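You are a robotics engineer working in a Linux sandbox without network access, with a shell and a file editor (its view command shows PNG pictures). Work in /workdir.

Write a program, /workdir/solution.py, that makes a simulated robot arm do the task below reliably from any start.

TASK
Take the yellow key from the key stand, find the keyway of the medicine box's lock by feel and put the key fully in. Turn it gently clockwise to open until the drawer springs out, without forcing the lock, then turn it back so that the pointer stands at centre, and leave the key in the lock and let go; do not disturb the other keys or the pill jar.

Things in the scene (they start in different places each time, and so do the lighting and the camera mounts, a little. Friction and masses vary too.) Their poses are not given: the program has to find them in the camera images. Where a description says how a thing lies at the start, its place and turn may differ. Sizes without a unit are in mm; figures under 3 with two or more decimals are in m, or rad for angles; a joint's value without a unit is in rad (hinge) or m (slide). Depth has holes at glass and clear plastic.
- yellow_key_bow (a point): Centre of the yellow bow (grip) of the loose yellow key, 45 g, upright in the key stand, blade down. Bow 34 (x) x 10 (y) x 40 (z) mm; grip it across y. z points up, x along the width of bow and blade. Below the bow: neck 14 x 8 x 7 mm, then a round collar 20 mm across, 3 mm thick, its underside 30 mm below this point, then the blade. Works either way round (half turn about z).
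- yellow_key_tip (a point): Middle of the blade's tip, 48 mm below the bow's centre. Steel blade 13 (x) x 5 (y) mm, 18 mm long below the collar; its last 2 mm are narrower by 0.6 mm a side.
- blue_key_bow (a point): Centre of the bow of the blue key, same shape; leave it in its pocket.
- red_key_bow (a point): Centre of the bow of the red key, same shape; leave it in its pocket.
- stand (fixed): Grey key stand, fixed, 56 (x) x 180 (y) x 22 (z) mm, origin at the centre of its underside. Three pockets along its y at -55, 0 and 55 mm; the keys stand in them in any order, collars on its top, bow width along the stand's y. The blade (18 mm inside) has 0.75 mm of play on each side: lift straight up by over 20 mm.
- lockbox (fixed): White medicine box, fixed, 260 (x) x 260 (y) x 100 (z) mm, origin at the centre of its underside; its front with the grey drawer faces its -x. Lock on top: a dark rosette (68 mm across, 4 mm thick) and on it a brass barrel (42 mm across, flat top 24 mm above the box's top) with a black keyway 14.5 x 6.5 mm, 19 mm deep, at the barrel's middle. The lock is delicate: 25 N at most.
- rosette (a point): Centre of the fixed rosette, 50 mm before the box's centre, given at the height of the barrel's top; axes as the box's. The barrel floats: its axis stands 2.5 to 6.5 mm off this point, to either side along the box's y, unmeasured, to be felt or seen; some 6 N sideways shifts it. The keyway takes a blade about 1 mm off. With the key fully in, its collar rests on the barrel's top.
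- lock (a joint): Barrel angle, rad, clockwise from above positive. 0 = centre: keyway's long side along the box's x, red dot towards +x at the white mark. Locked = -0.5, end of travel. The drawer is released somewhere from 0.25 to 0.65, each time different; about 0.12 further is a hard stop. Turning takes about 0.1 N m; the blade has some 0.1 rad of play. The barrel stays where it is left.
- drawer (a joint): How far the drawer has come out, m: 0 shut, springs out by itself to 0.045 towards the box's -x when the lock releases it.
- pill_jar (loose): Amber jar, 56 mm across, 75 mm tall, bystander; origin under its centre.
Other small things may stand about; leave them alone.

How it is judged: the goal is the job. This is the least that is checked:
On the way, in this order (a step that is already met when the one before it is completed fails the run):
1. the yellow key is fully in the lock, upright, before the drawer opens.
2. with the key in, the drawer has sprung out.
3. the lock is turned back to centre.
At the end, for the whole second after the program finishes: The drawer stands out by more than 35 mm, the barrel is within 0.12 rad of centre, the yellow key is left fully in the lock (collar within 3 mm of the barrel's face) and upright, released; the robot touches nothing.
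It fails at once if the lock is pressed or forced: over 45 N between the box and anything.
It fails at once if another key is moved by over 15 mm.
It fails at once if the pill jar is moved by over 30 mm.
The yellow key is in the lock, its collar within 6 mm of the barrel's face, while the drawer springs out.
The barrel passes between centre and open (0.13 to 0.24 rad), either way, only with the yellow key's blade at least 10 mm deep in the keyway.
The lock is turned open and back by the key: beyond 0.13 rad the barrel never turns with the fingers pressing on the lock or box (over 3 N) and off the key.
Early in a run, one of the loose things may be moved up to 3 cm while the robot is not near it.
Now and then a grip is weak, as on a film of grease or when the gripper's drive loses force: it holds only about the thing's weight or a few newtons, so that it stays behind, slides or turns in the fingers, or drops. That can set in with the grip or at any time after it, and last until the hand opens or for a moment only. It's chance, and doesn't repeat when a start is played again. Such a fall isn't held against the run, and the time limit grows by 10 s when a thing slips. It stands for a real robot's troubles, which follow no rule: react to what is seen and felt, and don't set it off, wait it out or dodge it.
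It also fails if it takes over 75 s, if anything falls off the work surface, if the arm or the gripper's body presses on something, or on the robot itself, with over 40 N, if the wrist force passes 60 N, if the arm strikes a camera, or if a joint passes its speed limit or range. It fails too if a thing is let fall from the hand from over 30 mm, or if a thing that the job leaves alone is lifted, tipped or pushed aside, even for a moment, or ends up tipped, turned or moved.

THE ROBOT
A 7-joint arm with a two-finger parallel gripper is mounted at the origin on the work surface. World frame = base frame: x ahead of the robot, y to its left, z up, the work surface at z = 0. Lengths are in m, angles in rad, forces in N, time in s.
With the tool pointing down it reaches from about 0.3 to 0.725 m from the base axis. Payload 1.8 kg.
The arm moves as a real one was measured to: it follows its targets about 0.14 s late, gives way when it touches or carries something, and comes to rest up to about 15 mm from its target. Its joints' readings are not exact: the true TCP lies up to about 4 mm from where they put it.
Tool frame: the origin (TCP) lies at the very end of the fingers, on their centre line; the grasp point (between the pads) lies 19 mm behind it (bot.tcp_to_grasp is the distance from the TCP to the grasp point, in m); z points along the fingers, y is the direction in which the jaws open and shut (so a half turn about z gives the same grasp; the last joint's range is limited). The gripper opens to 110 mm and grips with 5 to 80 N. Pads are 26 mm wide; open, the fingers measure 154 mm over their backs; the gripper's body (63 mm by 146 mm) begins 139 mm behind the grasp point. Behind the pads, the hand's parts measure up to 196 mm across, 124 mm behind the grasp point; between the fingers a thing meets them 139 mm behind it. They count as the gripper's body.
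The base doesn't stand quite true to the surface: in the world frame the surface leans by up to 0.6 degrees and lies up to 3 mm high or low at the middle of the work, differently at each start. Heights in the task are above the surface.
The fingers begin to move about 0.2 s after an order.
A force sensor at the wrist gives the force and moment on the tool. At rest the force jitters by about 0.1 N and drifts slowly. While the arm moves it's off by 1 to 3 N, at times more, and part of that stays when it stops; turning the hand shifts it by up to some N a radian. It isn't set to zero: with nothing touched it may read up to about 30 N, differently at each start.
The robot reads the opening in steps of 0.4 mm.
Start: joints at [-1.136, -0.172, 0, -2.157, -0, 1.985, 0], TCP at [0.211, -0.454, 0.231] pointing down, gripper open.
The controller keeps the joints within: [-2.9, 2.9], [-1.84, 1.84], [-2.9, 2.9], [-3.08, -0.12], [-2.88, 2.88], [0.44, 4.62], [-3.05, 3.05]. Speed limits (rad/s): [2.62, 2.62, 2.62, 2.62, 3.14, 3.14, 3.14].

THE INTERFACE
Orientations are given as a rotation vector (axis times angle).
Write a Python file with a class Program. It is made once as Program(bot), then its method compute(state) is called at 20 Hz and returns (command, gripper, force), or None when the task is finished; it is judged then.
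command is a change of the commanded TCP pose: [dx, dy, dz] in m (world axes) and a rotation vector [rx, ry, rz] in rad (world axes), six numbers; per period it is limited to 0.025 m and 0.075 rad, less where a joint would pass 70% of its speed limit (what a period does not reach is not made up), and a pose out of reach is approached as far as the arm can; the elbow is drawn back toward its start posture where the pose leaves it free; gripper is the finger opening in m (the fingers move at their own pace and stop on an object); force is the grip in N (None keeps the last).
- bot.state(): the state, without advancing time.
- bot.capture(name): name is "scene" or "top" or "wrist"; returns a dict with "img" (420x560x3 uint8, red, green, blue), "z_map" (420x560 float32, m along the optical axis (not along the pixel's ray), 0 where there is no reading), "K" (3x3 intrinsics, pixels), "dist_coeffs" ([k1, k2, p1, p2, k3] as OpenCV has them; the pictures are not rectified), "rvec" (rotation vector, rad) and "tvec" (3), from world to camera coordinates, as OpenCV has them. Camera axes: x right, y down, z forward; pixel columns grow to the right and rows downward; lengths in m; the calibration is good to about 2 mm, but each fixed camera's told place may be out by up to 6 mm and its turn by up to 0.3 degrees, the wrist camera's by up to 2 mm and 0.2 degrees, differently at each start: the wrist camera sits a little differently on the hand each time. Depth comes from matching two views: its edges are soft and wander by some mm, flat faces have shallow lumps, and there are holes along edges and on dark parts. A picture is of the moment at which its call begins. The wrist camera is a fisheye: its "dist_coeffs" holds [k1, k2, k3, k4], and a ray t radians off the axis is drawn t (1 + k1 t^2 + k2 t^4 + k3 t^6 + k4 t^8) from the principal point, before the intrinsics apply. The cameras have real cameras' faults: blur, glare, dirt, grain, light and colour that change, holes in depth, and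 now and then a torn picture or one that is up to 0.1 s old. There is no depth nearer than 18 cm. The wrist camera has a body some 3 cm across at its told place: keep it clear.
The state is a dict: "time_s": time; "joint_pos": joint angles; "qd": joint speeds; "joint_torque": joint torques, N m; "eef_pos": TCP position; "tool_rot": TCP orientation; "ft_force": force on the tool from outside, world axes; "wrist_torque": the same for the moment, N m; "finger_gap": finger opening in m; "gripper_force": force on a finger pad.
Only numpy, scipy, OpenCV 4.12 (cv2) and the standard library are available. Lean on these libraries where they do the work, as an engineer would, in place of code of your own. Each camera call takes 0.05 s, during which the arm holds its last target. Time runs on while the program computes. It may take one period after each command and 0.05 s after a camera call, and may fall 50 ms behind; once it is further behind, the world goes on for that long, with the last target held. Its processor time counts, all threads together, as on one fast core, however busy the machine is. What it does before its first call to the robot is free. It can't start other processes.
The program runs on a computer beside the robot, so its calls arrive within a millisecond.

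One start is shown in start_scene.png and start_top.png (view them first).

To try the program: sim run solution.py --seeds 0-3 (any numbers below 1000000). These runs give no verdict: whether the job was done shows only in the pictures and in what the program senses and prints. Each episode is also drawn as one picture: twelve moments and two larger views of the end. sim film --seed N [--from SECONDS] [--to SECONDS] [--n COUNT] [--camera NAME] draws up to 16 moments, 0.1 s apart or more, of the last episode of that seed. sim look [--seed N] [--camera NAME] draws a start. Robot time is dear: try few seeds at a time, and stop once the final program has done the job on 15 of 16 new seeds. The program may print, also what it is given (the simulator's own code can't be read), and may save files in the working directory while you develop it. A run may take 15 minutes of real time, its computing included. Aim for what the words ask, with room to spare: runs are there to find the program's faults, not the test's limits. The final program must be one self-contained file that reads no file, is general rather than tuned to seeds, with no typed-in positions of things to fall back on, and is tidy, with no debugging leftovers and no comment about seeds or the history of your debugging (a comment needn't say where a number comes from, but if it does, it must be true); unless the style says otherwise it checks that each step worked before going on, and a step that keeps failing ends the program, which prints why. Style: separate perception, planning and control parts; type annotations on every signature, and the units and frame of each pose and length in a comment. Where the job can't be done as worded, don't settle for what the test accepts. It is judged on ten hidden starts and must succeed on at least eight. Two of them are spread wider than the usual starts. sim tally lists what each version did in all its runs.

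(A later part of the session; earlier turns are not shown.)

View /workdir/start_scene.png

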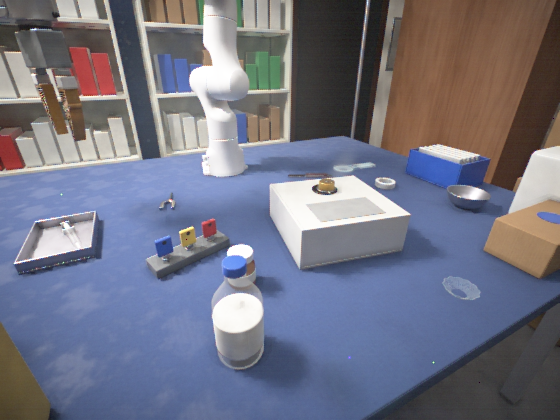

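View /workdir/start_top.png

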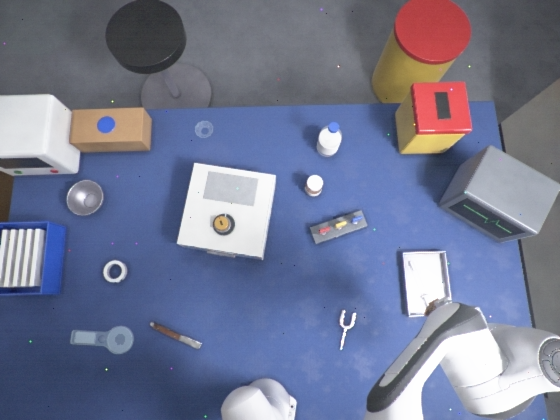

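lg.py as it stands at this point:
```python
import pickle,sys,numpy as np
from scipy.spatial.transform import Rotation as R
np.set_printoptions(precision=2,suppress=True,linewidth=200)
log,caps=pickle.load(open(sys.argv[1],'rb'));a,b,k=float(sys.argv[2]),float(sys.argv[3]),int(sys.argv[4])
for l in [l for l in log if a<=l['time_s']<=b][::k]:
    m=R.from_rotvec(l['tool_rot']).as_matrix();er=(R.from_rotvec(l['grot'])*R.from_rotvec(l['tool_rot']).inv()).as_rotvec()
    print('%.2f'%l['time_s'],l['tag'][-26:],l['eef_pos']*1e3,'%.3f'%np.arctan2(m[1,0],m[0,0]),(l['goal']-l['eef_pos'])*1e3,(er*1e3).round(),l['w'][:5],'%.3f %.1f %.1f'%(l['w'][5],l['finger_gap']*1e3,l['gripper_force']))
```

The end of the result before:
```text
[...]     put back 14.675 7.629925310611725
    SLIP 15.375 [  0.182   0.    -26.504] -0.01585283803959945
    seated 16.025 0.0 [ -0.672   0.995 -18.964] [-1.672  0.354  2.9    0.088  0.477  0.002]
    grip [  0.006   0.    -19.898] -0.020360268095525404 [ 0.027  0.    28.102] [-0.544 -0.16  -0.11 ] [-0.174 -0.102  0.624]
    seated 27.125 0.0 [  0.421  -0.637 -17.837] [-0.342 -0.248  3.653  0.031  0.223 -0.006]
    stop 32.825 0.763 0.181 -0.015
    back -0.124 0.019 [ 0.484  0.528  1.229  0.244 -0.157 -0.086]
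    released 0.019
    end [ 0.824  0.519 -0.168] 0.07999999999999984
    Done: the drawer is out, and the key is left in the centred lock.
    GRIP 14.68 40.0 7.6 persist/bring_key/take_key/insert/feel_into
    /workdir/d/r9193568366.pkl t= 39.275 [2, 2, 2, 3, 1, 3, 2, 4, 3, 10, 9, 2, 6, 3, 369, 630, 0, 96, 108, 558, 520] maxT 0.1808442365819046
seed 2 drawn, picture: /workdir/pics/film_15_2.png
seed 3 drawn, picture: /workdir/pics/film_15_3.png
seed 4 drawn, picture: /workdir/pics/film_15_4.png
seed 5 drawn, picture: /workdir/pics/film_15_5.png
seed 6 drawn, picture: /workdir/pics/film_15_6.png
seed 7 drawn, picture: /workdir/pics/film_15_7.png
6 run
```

```bash
cd /workdir; python3 lg.py d/r8971449878.pkl 22.5 28 4;python3 lg.py d/r8971449878.pkl 28 30 1; echo; python3 lg.py d/r9125612486.pkl 23.5 34 3; echo;  python3 lg.py d/r9193568366.pkl 13.6 17 2
```

```text
22.51 bring_key/insert/feel_into [529.55  76.39 143.33] 0.375 [ 0.14 -0.04 -2.25] [-1. -0. -0.] [-0.56 -0.56 -0.13 -0.02  0.09] -0.007 7.9 40.0
22.71 bring_key/insert/feel_into [529.56  76.43 140.5 ] 0.375 [ 0.12 -0.03 -2.41] [-1.  0. -1.] [-0.29  0.21 -0.26 -0.02  0.05] -0.015 7.9 40.0
22.91 bring_key/insert/feel_into [529.68  76.52 137.54] 0.375 [ 0.03 -0.06 -2.39] [-1.  0. -0.] [-0.38  0.01 -0.22 -0.02  0.05] -0.001 7.9 40.0
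23.11 bring_key/insert/feel_into [529.86  76.57 134.66] 0.375 [-0.12 -0.08 -1.87] [-0.  1. -0.] [-0.91  0.01  4.33  0.07  0.38] -0.003 7.9 40.0
23.31 persist/turn_open/turn [530.29  76.65 134.73] 0.375 [ 0. -0.  0.] [ -0.  -0. -17.] [-0.93 -0.05  2.43 -0.03  0.23] 0.004 7.9 40.0
23.56 persist/turn_open/turn [530.38  76.72 134.74] 0.342 [-0.09 -0.09 -0.01] [ -0.   0. -55.] [-1.08  0.08  2.35 -0.03  0.23] -0.014 7.9 40.0
23.76 persist/turn_open/turn [530.4   76.61 134.73] 0.277 [-0.1   0.02 -0.01] [ -0.   0. -60.] [-0.98 -0.53  2.47 -0.08  0.33] -0.023 7.9 40.0
23.96 persist/turn_open/turn [530.42  76.45 134.73] 0.210 [-0.12  0.17 -0.01] [ -0.   0. -62.] [-1.78 -0.81  3.12 -0.22  0.37] 0.047 7.9 40.0
24.16 persist/turn_open/turn [530.43  76.4  134.73] 0.144 [-0.12  0.2  -0.  ] [ -0.   0. -66.] [-1.23 -1.24  2.38 -0.25  0.37] 0.105 8.3 40.1
24.36 persist/turn_open/turn [530.43  76.36 134.73] 0.073 [-0.13  0.24 -0.  ] [ -0.   0. -66.] [-1.54 -0.36  2.33 -0.22  0.42] 0.112 8.3 40.1
24.56 persist/turn_open/turn [530.44  76.32 134.73] 0.003 [-0.13  0.27 -0.  ] [ -0.   0. -65.] [-0.97 -0.58  2.17 -0.24  0.4 ] 0.036 8.3 40.1
24.76 persist/turn_open/turn [530.44  76.28 134.73] -0.066 [-0.14  0.3  -0.  ] [ -0.   0. -66.] [-0.8  -0.38  2.06 -0.26  0.37] 0.011 8.3 40.1
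24.96 persist/turn_open/turn [530.45  76.25 134.73] -0.136 [-0.15  0.33  0.  ] [ -0.   0. -66.] [-0.84 -0.39  2.87 -0.28  0.44] 0.032 8.3 40.1
25.16 persist/turn_open/turn [530.45  76.21 134.73] -0.207 [-0.15  0.36  0.  ] [ -0.   0. -65.] [-0.86 -1.44  2.55 -0.31  0.46] -0.024 8.3 40.1
25.36 persist/turn_open/turn [530.46  76.16 134.73] -0.276 [-0.16  0.39  0.  ] [ -0.   0. -66.] [-0.62 -0.07  2.77 -0.26  0.46] -0.078 8.3 40.1
25.56 persist/turn_open/turn [530.46  76.14 134.73] -0.346 [-0.17  0.4   0.  ] [ -0.   0. -66.] [-0.92 -0.4   2.55 -0.35  0.45] -0.048 8.3 40.1
25.76 persist/turn_open/turn [530.45  76.12 134.72] -0.414 [-0.16  0.42  0.01] [ -0.   1. -43.] [-1.36 -1.04  2.82 -0.4   0.47] -0.091 8.3 40.1
25.96 persist/turn_open/turn [530.44  76.07 134.72] -0.456 [-0.15  0.47  0.01] [ -0.   1. -37.] [-0.82 -0.49  2.37 -0.25  0.43] -0.131 8.3 40.1
26.16 persist/turn_open/turn [530.44  76.05 134.71] -0.494 [-0.15  0.48  0.01] [ -0.   1. -34.] [-1.69 -0.12  2.92 -0.29  0.46] -0.149 8.3 40.1
26.41 persist/turn_open/turn [530.42  76.04 134.71] -0.531 [-0.14  0.49  0.02] [ -0.   1. -34.] [-0.64 -0.31  2.65 -0.28  0.45] -0.127 8.3 40.1
26.71 persist/turn_open/turn [530.41  76.01 134.71] -0.572 [-0.13  0.52  0.02] [ -0.   1. -29.] [-1.35 -0.39  2.91 -0.28  0.46] -0.183 8.3 40.1
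26.96 persist/turn_open/turn [530.41  75.99 134.7 ] -0.606 [-0.13  0.53  0.03] [ -0.   1. -31.] [-0.98 -0.1   2.92 -0.25  0.49] -0.174 8.3 40.1
27.21 persist/turn_open/turn [530.39  75.98 134.7 ] -0.639 [-0.12  0.54  0.03] [ -0.   0. -34.] [-1.14  0.03  3.17 -0.31  0.5 ] -0.152 8.3 40.1
27.51 persist/turn_open/turn [530.38  75.97 134.69] -0.681 [-0.1   0.55  0.03] [ -0.   0. -28.] [-1.03 -0.37  3.05 -0.31  0.47] -0.234 8.3 40.1
27.76 persist/turn_open/turn [530.37  75.95 134.69] -0.713 [-0.1   0.57  0.04] [ -0.   0. -31.] [-1.07 -0.55  2.88 -0.29  0.49] -0.188 8.3 40.1
28.01 persist/turn_open/turn [530.36  75.94 134.69] -0.747 [-0.09  0.57  0.04] [ -0.   0. -34.] [-1.1  -0.68  3.2  -0.33  0.47] -0.200 8.3 40.1
28.11 persist/turn_open/turn [530.35  75.93 134.69] -0.761 [-0.08  0.58  0.04] [ -0.   0. -29.] [-0.98 -0.62  2.88 -0.34  0.49] -0.235 8.3 40.1
28.16 persist/turn_open/turn [530.35  75.92 134.69] -0.768 [-0.09  0.59  0.04] [ -0.   0. -31.] [-1.54 -0.17  2.55 -0.3   0.51] -0.232 8.3 40.1
28.21 persist/turn_open/turn [530.34  75.93 134.68] -0.775 [-0.08  0.58  0.04] [ -0.   0. -33.] [-1.26 -0.23  2.86 -0.35  0.5 ] -0.258 8.3 40.1
28.31 persist/turn_open/turn [530.34  75.92 134.68] -0.789 [-0.07  0.59  0.04] [ -0.   0. -28.] [-0.73 -0.35  2.65 -0.34  0.48] -0.250 8.3 40.1
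28.36 persist/turn_open/turn [530.34  75.91 134.68] -0.795 [-0.07  0.6   0.05] [ -0.   0. -31.] [-0.92 -0.11  3.23 -0.29  0.49] -0.255 8.3 40.1
28.41 persist/turn_open/turn [530.33  75.91 134.68] -0.802 [-0.07  0.59  0.05] [ -0.   0. -33.] [-0.94 -0.51  3.32 -0.31  0.5 ] -0.246 8.3 40.1
28.51 persist/turn_open/turn [530.33  75.91 134.68] -0.815 [-0.07  0.59  0.05] [ -0.   0. -29.] [-1.38 -0.62  3.35 -0.34  0.51] -0.244 8.3 40.1
28.56 persist/turn_open/turn [530.33  75.89 134.68] -0.821 [-0.07  0.61  0.05] [ -0.   0. -31.] [-1.43 -0.05  3.57 -0.26  0.51] -0.245 8.3 40.1
28.61 persist/turn_open/turn [530.32  75.9  134.68] -0.828 [-0.06  0.6   0.05] [ -0.   0. -33.] [-1.38 -0.42  3.44 -0.32  0.52] -0.237 8.3 40.1
28.71 persist/turn_open/turn [530.32  75.89 134.68] -0.842 [-0.06  0.61  0.05] [ -0.   0. -29.] [-1.45 -0.46  3.2  -0.33  0.52] -0.256 8.3 40.1
28.76 persist/turn_open/turn [530.32  75.88 134.68] -0.849 [-0.06  0.62  0.05] [ -0.   0. -31.] [-1.65 -0.19  3.03 -0.29  0.49] -0.279 8.3 40.1
28.81 persist/turn_open/turn [530.3   75.89 134.67] -0.856 [-0.04  0.61  0.06] [ -0.   0. -33.] [-1.52 -0.59  3.38 -0.36  0.49] -0.254 8.3 40.1
28.91 persist/turn_open/turn [530.31  75.88 134.67] -0.869 [-0.05  0.62  0.05] [ -0.   0. -29.] [-1.21 -0.44  2.85 -0.3   0.5 ] -0.285 8.3 40.1
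28.96 persist/turn_open/turn [530.3   75.88 134.67] -0.876 [-0.05  0.61  0.06] [ -0.   0. -31.] [-1.22 -0.35  2.78 -0.3   0.47] -0.317 8.3 40.1
29.01 persist/turn_open/turn [530.3   75.89 134.67] -0.884 [-0.05  0.6   0.06] [ -0.   0. -32.] [-0.95 -0.17  2.69 -0.34  0.46] -0.336 8.3 40.1
29.11 persist/turn_open/turn [530.3   75.9  134.67] -0.899 [-0.05  0.6   0.06] [ -0.   0. -26.] [-1.13 -0.53  2.2  -0.31  0.42] -0.388 8.3 40.0
29.16 persist/turn_open/turn [530.3   75.89 134.67] -0.906 [-0.05  0.6   0.06] [ -0.   0. -28.] [-1.01 -0.07  2.39 -0.28  0.41] -0.409 7.9 40.0
29.21 persist/turn_open/turn [530.3   75.9  134.67] -0.913 [-0.05  0.6   0.05] [ -0.   1. -30.] [-0.18 -0.06  2.58 -0.28  0.33] -0.433 7.9 40.0
29.31 persist/turn_open/turn [530.29  75.96 134.67] -0.927 [-0.04  0.53  0.05] [ -0.   1. -25.] [-0.95 -0.11  2.73 -0.31  0.34] -0.434 7.9 40.0
29.36 persist/turn_open/turn [530.3   75.93 134.67] -0.934 [-0.05  0.57  0.06] [ -0.   1. -27.] [-1.67 -0.49  2.89 -0.31  0.44] -0.431 7.9 40.0
29.41  [530.3   75.9  134.67] -0.941 [0. 0. 0.] [0. 0. 0.] [-1.23 -0.29  2.54 -0.26  0.47] -0.414 7.9 40.0

23.54 bring_key/insert/feel_into [508.26 178.24 139.35] 0.431 [-0.06 -0.13 -2.02] [-1. -0. -0.] [-0.76 -0.55  4.32  0.01  0.4 ] 0.011 8.3 40.0
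23.69 bring_key/insert/feel_into [508.69 178.42 139.39] 0.431 [-0.32 -0.2  -2.99] [-1.  1. -0.] [-0.48 -0.43  2.61 -0.07  0.22] 0.015 8.3 40.0
23.89 persist/turn_open/turn [508.99 178.51 139.38] 0.424 [-0.22 -0.05 -0.01] [ -0.   1. -46.] [-0.18 -0.31  2.38 -0.06  0.21] 0.014 8.3 40.0
24.04 persist/turn_open/turn [508.99 178.51 139.38] 0.383 [-0.23 -0.05 -0.01] [ -0.   1. -57.] [ 0.09 -0.43  2.69 -0.14  0.27] 0.011 8.3 40.0
24.19 persist/turn_open/turn [508.98 178.55 139.37] 0.333 [-0.21 -0.08 -0.01] [ -0.   1. -60.] [-0.66 -0.54  3.28 -0.26  0.35] -0.016 8.3 40.0
24.34 persist/turn_open/turn [509.04 178.38 139.37] 0.282 [-0.27  0.1  -0.  ] [ -0.   1. -61.] [-0.4  -0.82  3.63 -0.31  0.41] 0.019 8.3 40.0
24.49 persist/turn_open/turn [509.06 178.32 139.37] 0.233 [-0.29  0.15 -0.  ] [ -0.   1. -64.] [-0.44 -0.88  2.51 -0.3   0.33] 0.094 8.3 40.0
24.64 persist/turn_open/turn [509.06 178.29 139.37] 0.181 [-0.3   0.18 -0.  ] [ -0.   1. -65.] [-0.83 -0.25  3.25 -0.29  0.46] 0.125 8.3 40.1
24.79 persist/turn_open/turn [509.07 178.27 139.37] 0.129 [-0.31  0.21  0.  ] [ -0.   1. -66.] [-1.52 -0.83  2.96 -0.33  0.45] 0.086 8.3 40.1
24.94 persist/turn_open/turn [509.08 178.24 139.36] 0.076 [-0.32  0.24  0.  ] [ -0.   1. -65.] [-0.29 -0.95  3.32 -0.34  0.47] 0.090 8.3 40.1
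25.09 persist/turn_open/turn [509.08 178.22 139.36] 0.024 [-0.32  0.28  0.01] [ -0.   1. -66.] [ 0.09 -0.14  3.26 -0.36  0.43] 0.062 8.3 40.1
25.24 persist/turn_open/turn [509.08 178.19 139.36] -0.029 [-0.32  0.31  0.01] [ -0.   1. -65.] [-1.   -0.57  3.33 -0.35  0.47] 0.081 8.3 40.1
25.39 persist/turn_open/turn [509.08 178.17 139.36] -0.081 [-0.32  0.33  0.01] [ -0.   1. -66.] [-0.21 -0.76  3.21 -0.36  0.45] 0.046 8.3 40.1
25.54 persist/turn_open/turn [509.08 178.15 139.35] -0.133 [-0.32  0.36  0.01] [ -0.   1. -66.] [-0.   -0.87  3.03 -0.35  0.45] 0.073 8.3 40.1
25.69 persist/turn_open/turn [509.07 178.13 139.35] -0.186 [-0.31  0.38  0.02] [ -0.   1. -66.] [-0.57 -0.75  3.44 -0.38  0.46] 0.027 8.3 40.1
25.84 persist/turn_open/turn [509.07 178.11 139.35] -0.238 [-0.3   0.4   0.02] [ -0.   1. -66.] [ 0.   -0.74  3.76 -0.42  0.48] 0.072 8.3 40.1
25.99 persist/turn_open/turn [509.04 178.09 139.34] -0.291 [-0.28  0.43  0.03] [ -0.   0. -66.] [-0.73 -1.1   4.04 -0.43  0.49] 0.019 8.3 40.1
26.14 persist/turn_open/turn [509.04 178.07 139.33] -0.343 [-0.27  0.45  0.03] [ -0.   0. -49.] [-0.48 -1.31  3.49 -0.44  0.48] 0.055 8.3 40.1
26.29 persist/turn_open/turn [509.03 178.05 139.33] -0.381 [-0.27  0.47  0.04] [ -0.   0. -38.] [-0.34 -0.99  3.88 -0.41  0.48] 0.018 8.3 40.1
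26.44 persist/turn_open/turn [509.03 178.04 139.33] -0.411 [-0.26  0.49  0.04] [ -0.   0. -35.] [-0.41 -0.59  3.6  -0.41  0.47] 0.023 8.3 40.1
26.59 persist/turn_open/turn [509.03 178.03 139.33] -0.438 [-0.26  0.5   0.04] [ -0.   0. -35.] [-0.38 -0.65  3.97 -0.4   0.5 ] 0.038 8.3 40.1
26.79 persist/turn_open/turn [509.01 178.01 139.32] -0.469 [-0.25  0.52  0.05] [ -0.   0. -31.] [-0.49 -0.41  4.88 -0.41  0.5 ] 0.022 8.3 40.1
26.99 persist/turn_open/turn [509.01 178.   139.32] -0.496 [-0.25  0.53  0.05] [ -0.   0. -31.] [-0.5  -0.91  3.71 -0.4   0.49] 0.023 8.3 40.1
27.19 persist/turn_open/turn [509.   177.99 139.32] -0.523 [-0.24  0.55  0.05] [ -0.   0. -31.] [-0.39 -0.67  4.46 -0.39  0.5 ] 0.040 8.3 40.1
27.39 persist/turn_open/turn [509.   177.98 139.31] -0.550 [-0.23  0.56  0.05] [ -0.   0. -31.] [-0.64 -0.73  4.12 -0.41  0.52] 0.019 8.3 40.1
27.59 persist/turn_open/turn [508.99 177.97 139.32] -0.577 [-0.22  0.57  0.05] [ -0.   0. -31.] [-0.42 -0.57  4.22 -0.39  0.5 ] 0.001 8.3 40.1
27.79 persist/turn_open/turn [508.99 178.   139.32] -0.606 [-0.22  0.54  0.04] [ -0.   0. -29.] [-0.57 -0.66  3.55 -0.32  0.4 ] -0.081 8.3 40.0
27.99 persist/turn_open/turn [508.99 178.02 139.32] -0.634 [-0.21  0.53  0.04] [ -0.   0. -28.] [-0.12 -0.74  3.52 -0.28  0.37] -0.063 8.3 40.0
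28.24 ist/turn_open/turn_to/turn [508.99 178.01 139.34] -0.649 [-0.02  0.03 -0.01] [-0.  0. 69.] [-0.37 -0.19  3.59 -0.29  0.41] -0.099 8.3 40.0
28.39 ist/turn_open/turn_to/turn [508.98 178.03 139.34] -0.599 [-0.01 -0.   -0.01] [ 0.  0. 79.] [1.03 0.09 2.5  0.07 0.02] -0.115 8.3 40.0
28.54 ist/turn_open/turn_to/turn [509.   178.15 139.35] -0.542 [-0.02 -0.12 -0.02] [ 0.  0. 81.] [ 0.44  0.3   2.29  0.12 -0.06] -0.119 8.3 40.0
28.69 ist/turn_open/turn_to/turn [509.04 178.17 139.36] -0.482 [-0.07 -0.15 -0.03] [ 0.  0. 76.] [ 0.72  0.79  1.69  0.13 -0.05] -0.119 8.3 40.0
28.84 ist/turn_open/turn_to/turn [509.04 178.16 139.36] -0.428 [-0.07 -0.14 -0.03] [ 0.  0. 59.] [ 0.94  0.26  2.64 -0.04  0.08] -0.122 8.3 40.0
28.99 ist/turn_open/turn_to/turn [509.1  177.99 139.36] -0.387 [-0.13  0.03 -0.03] [ 0.  0. 42.] [-0.91 -0.46  2.95 -0.22  0.43] -0.133 8.3 40.0
29.14 ist/turn_open/turn_to/turn [509.12 177.93 139.36] -0.360 [-0.15  0.09 -0.03] [ 0.  0. 30.] [-0.85 -0.63  2.59 -0.19  0.55] -0.163 8.3 40.0
29.29 ist/turn_open/turn_to/turn [509.12 177.93 139.36] -0.343 [-0.15  0.09 -0.03] [ 0.  0. 22.] [-1.   -0.49  3.14 -0.17  0.57] -0.176 8.3 40.0
29.44 ist/turn_open/turn_to/turn [509.12 177.93 139.36] -0.333 [-0.15  0.08 -0.04] [ 0.  0. 19.] [-0.89 -0.    2.98 -0.14  0.56] -0.191 8.3 40.0
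29.74 t/centre_lock/turn_to/turn [509.12 177.95 139.36] -0.316 [-0.15  0.06 -0.03] [ 1.  0. 62.] [-0.68 -0.46  2.64 -0.18  0.52] -0.175 8.3 40.0
29.89 t/centre_lock/turn_to/turn [509.12 177.95 139.36] -0.273 [-0.15  0.05 -0.03] [ 1.  0. 79.] [-1.03  0.5   3.   -0.09  0.53] -0.181 8.3 40.0
30.04 t/centre_lock/turn_to/turn [509.12 177.95 139.36] -0.217 [-0.14  0.05 -0.03] [ 1.  0. 83.] [-0.47  0.78  2.6  -0.01  0.49] -0.182 8.3 40.0
30.19 t/centre_lock/turn_to/turn [509.11 177.97 139.36] -0.158 [-0.14  0.03 -0.04] [ 1.  0. 84.] [-0.91  0.79  2.24  0.02  0.45] -0.174 8.3 40.0
30.34 t/centre_lock/turn_to/turn [509.11 177.98 139.36] -0.098 [-0.13  0.01 -0.04] [ 1.  0. 78.] [-0.61  0.28  3.37  0.05  0.43] -0.162 8.3 40.0
30.49 t/centre_lock/turn_to/turn [509.1  178.   139.36] -0.044 [-0.12 -0.01 -0.03] [ 1.  0. 60.] [-1.01  0.24  2.94  0.07  0.42] -0.156 8.3 40.0
30.64 t/centre_lock/turn_to/turn [509.09 178.02 139.36] -0.004 [-0.12 -0.03 -0.03] [ 1.  1. 43.] [-0.65  0.15  2.51  0.08  0.4 ] -0.147 8.3 40.0
30.79 t/centre_lock/turn_to/turn [509.09 178.03 139.36] 0.023 [-0.11 -0.05 -0.04] [ 1.  1. 30.] [-0.55  0.63  2.52  0.07  0.38] -0.140 8.3 40.0
30.94 t/centre_lock/turn_to/turn [509.09 178.04 139.36] 0.040 [-0.11 -0.06 -0.03] [ 1.  1. 21.] [-0.38  0.42  3.15  0.07  0.38] -0.142 8.3 40.0
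31.09 persist/centre_lock/wait [509.08 178.04 139.36] 0.050 [-0.11 -0.06 -0.04] [ 1.  1. 16.] [-1.    0.62  2.95  0.09  0.39] -0.153 8.3 40.0
31.24 persist/centre_lock/wait [509.08 178.05 139.36] 0.056 [-0.11 -0.07 -0.03] [ 1.  1. 10.] [-0.58  0.13  2.69  0.07  0.38] -0.149 8.3 40.0
31.39 t/centre_lock/turn_to/turn [509.08 178.05 139.36] 0.057 [-0.1  -0.07 -0.04] [ 1.  1. 12.] [-0.81  0.33  2.73  0.06  0.37] -0.149 8.3 40.0
31.69 t/centre_lock/turn_to/turn [509.08 178.06 139.36] 0.061 [-0.1  -0.08 -0.03] [ 1.  1. 19.] [-0.81  0.71  2.36  0.05  0.37] -0.143 8.3 40.0
31.84 t/centre_lock/turn_to/turn [509.08 178.06 139.36] 0.069 [-0.1  -0.08 -0.04] [ 1.  1. 18.] [-0.6   0.22  2.38  0.08  0.37] -0.145 8.3 40.0
31.99 t/centre_lock/turn_to/turn [509.08 178.06 139.36] 0.078 [-0.1  -0.08 -0.03] [ 1.  1. 18.] [-0.92  0.48  2.4   0.07  0.36] -0.145 8.3 40.0
32.14 persist/centre_lock/wait [509.08 178.06 139.36] 0.085 [-0.1  -0.09 -0.04] [ 1.  1. 13.] [-0.94  0.58  2.82  0.07  0.38] -0.145 8.3 40.0
32.29 persist/centre_lock/wait [509.08 178.07 139.36] 0.089 [-0.1  -0.09 -0.04] [1. 1. 9.] [-0.85  0.31  2.84  0.07  0.37] -0.147 8.3 40.0
32.59 t/centre_lock/turn_to/turn [509.07 178.07 139.36] 0.090 [-0.1  -0.09 -0.03] [ 1.  1. -8.] [-0.85  0.34  2.98  0.05  0.37] -0.142 8.3 40.0
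32.74 t/centre_lock/turn_to/turn [509.08 178.05 139.36] 0.081 [-0.1  -0.07 -0.03] [  1.   1. -22.] [-0.8   0.52  2.87  0.04  0.39] -0.100 8.3 40.0
32.89 t/centre_lock/turn_to/turn [509.09 178.04 139.36] 0.062 [-0.11 -0.06 -0.03] [  1.   1. -20.] [-0.57  0.87  2.62  0.05  0.38] -0.080 8.3 40.0
33.04 t/centre_lock/turn_to/turn [509.09 178.04 139.36] 0.044 [-0.11 -0.05 -0.03] [  1.   1. -15.] [-0.43  0.52  3.05  0.04  0.33] -0.080 8.3 40.0
33.19 t/centre_lock/turn_to/turn [509.09 178.02 139.36] 0.032 [-0.12 -0.04 -0.04] [  1.   1. -10.] [-0.75  0.66  2.55  0.06  0.31] -0.088 8.3 40.0
33.34 t/centre_lock/turn_to/turn [509.1  178.01 139.36] 0.023 [-0.12 -0.03 -0.03] [ 1.  1. -8.] [-0.48  0.29  2.78  0.03  0.29] -0.079 8.3 40.0
33.49 ntre_lock/set_opening/wait [509.09 178.04 139.36] 0.018 [ 0.01 -0.04  0.  ] [0. 0. 2.] [ 0.   -0.11  2.71 -0.11  0.27] -0.077 8.3 40.0
33.64 ntre_lock/set_opening/wait [509.08 178.06 139.36] 0.018 [ 0.02 -0.06  0.  ] [0. 0. 2.] [ 0.01  0.49 -0.12  0.04  0.08] -0.088 17.3 0.0
33.79 ntre_lock/set_opening/wait [509.08 178.01 139.34] 0.018 [ 0.02 -0.01  0.02] [ 0. -0.  2.] [0.21 0.45 0.36 0.01 0.04] -0.081 65.4 0.0
33.94 ntre_lock/set_opening/wait [509.09 177.97 139.34] 0.018 [0.01 0.04 0.02] [0. 0. 2.] [0.49 0.33 0.67 0.01 0.04] -0.081 71.7 0.0

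13.62 g_key/take_key/grip/settle [ 443.39 -287.73   32.4 ] -1.643 [ 0.31 -0.33  0.97] [-1. -1.  2.] [ 2.03 -6.58  0.72 -0.19 -0.06] -0.034 35.9 0.0
13.72 g_key/take_key/grip/settle [ 443.47 -287.71   32.49] -1.643 [ 0.23 -0.35  0.88] [-1. -1.  2.] [ 1.64 -6.83  0.55 -0.19 -0.06] -0.036 35.9 0.0
13.82 ing_key/take_key/grip/tare [ 443.57 -287.68   32.62] -1.643 [ 0.13 -0.37  0.75] [-2. -1.  2.] [ 1.97 -6.71  0.41 -0.19 -0.05] -0.033 35.9 0.0
13.93 ing_key/take_key/grip/tare [ 443.7  -287.65   32.68] -1.643 [-0.   -0.41  0.69] [-2. -0.  2.] [ 1.88 -7.    0.47 -0.19 -0.06] -0.041 35.9 0.0
14.03 _key/grip/set_opening/wait [ 443.8  -287.58   32.74] -1.643 [-0.1  -0.47  0.63] [-2. -0.  2.] [0.11 0.59 0.04 0.01 0.01] -0.002 35.9 0.0
14.12 _key/grip/set_opening/wait [ 443.88 -287.55   32.8 ] -1.643 [-0.18 -0.5   0.57] [-2.  0.  2.] [0.14 0.21 0.1  0.   0.  ] 0.004 35.9 0.0
14.22 _key/grip/set_opening/wait [ 443.91 -287.5    32.8 ] -1.643 [-0.21 -0.55  0.57] [-2.  0.  3.] [-0.22 -0.01 -0.09  0.    0.  ] 0.002 35.9 0.0
14.32 _key/grip/set_opening/wait [ 443.94 -287.45   32.79] -1.643 [-0.24 -0.61  0.58] [-2.  1.  3.] [-0.17 -0.21  0.12 -0.01  0.01] -0.003 11.4 0.0
14.43 _key/grip/set_opening/wait [ 443.97 -287.43   32.81] -1.643 [-0.27 -0.62  0.56] [-3.  1.  3.] [ 0.04 -0.2  -0.01 -0.03  0.02] 0.002 8.3 40.0
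14.68 /take_key/insert/feel_into [ 443.98 -287.43   32.82] -1.643 [-0.24 -0.54  0.14] [-3.  1.  2.] [-0.29 -0.34 -0.26 -0.03 -0.  ] 0.007 9.5 7.6
14.82 /take_key/insert/feel_into [ 444.29 -287.5    32.96] -1.642 [-0.42 -0.31 -1.5 ] [-2.  1.  2.] [ 0.01 -0.31 -0.43  0.01  0.05] -0.001 9.5 7.6
14.93 /take_key/insert/feel_into [ 444.67 -287.71   33.03] -1.641 [-0.58 -0.08 -3.07] [-1.  2.  1.] [-0.48 -0.19 -0.59 -0.01  0.17] 0.003 9.5 7.6
15.03 /take_key/insert/feel_into [ 444.65 -287.82   32.79] -1.641 [-0.4   0.03 -4.26] [-1.  2.  1.] [-0.68 -0.06  0.51  0.07  0.24] 0.005 9.5 7.6
15.12 /take_key/insert/feel_into [ 444.66 -287.84   32.14] -1.641 [-0.3   0.03 -4.5 ] [-1.  2.  0.] [-0.56  0.03  0.73  0.02  0.32] 0.003 9.5 7.6
15.22 /take_key/insert/feel_into [ 444.66 -288.04   30.92] -1.640 [-0.21  0.19 -4.43] [-0.  2. -0.] [-0.81 -0.21  0.89  0.02  0.35] -0.004 9.5 7.6
15.32 /take_key/insert/feel_into [ 444.65 -288.05   29.09] -1.640 [-0.15  0.14 -3.82] [-1.  2. -1.] [-0.2  -0.31  1.19  0.02  0.28] 0.002 9.5 7.6
15.62 /take_key/insert/feel_into [ 444.67 -288.04   25.01] -1.640 [-0.14  0.11 -0.19] [-1.  1. -1.] [-0.87  0.09  2.01  0.1   0.37] 0.008 9.5 7.6
15.72 /take_key/insert/feel_into [ 444.67 -288.04   25.01] -1.639 [-0.1   0.09 -1.1 ] [-1.  1. -1.] [-1.04  0.22  1.98  0.1   0.33] -0.004 9.5 7.6
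15.82 /take_key/insert/feel_into [ 444.67 -288.04   25.01] -1.639 [-0.08  0.06 -2.04] [-1.  1. -1.] [-1.44  0.09  2.03  0.09  0.35] -0.005 9.5 7.6
15.93 /take_key/insert/feel_into [ 444.67 -288.04   25.  ] -1.639 [-0.06  0.05 -2.92] [-1.  1. -1.] [-1.5   0.78  2.11  0.11  0.4 ] 0.007 9.5 7.6
16.02 _key/grip/set_opening/wait [ 444.68 -288.05   24.9 ] -1.639 [-0.06  0.04 -3.47] [-1.  1. -1.] [-1.67  0.35  2.9   0.09  0.48] 0.002 9.5 7.6
16.18 _key/grip/set_opening/wait [ 444.69 -288.18   24.6 ] -1.639 [-0.07  0.17 -3.17] [-0.  1. -1.] [-1.92  0.54  3.82  0.09  0.6 ] -0.002 9.5 7.7
16.27 _key/grip/set_opening/wait [ 444.68 -288.23   24.45] -1.640 [-0.06  0.22 -3.02] [-0.  1. -1.] [-1.64  0.69  3.82  0.2   0.56] 0.009 9.5 7.6
16.38 _key/grip/set_opening/wait [ 446.26 -288.75   23.96] -1.640 [-1.65  0.75 -2.53] [ 2.  5. -1.] [ 0.37 -0.24  1.13 -0.06 -0.1 ] -0.001 29.9 0.0
16.48 _key/grip/set_opening/wait [ 445.47 -287.66   21.93] -1.639 [-0.85 -0.34 -0.5 ] [ 0.  2. -2.] [ 0.48 -0.57  1.36 -0.22 -0.18] -0.005 35.1 1.4
16.57 _key/grip/set_opening/wait [ 445.34 -287.9    21.97] -1.639 [-0.72 -0.1  -0.54] [ 0.  2. -1.] [ 0.38  0.33  2.96  0.07 -0.05] -0.004 35.9 1.1
16.68 ing_key/take_key/grip/move [ 445.33 -287.92   21.96] -1.640 [-0.94 -0.1   2.56] [ 0.  2. -1.] [ 0.4   0.51  2.35  0.09 -0.06] -0.006 35.9 1.2
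16.77 ing_key/take_key/grip/move [ 445.35 -287.93   22.  ] -1.639 [-1.41 -0.11  8.27] [ 0.  2. -1.] [ 0.1   0.4   1.83  0.09 -0.02] 0.004 35.9 1.1
16.88 ing_key/take_key/grip/move [ 444.78 -288.13   22.81] -1.639 [-1.08  0.08 10.57] [ 1.  1. -1.] [ 0.26 -0.26 -0.37 -0.    0.01] 0.004 35.9 0.0
16.98 g_key/take_key/grip/settle [ 443.86 -288.06   25.23] -1.640 [-0.16  0.    8.14] [-1. -1. -1.] [-0.15 -0.17 -0.31 -0.01  0.01] 0.000 35.9 0.0
```

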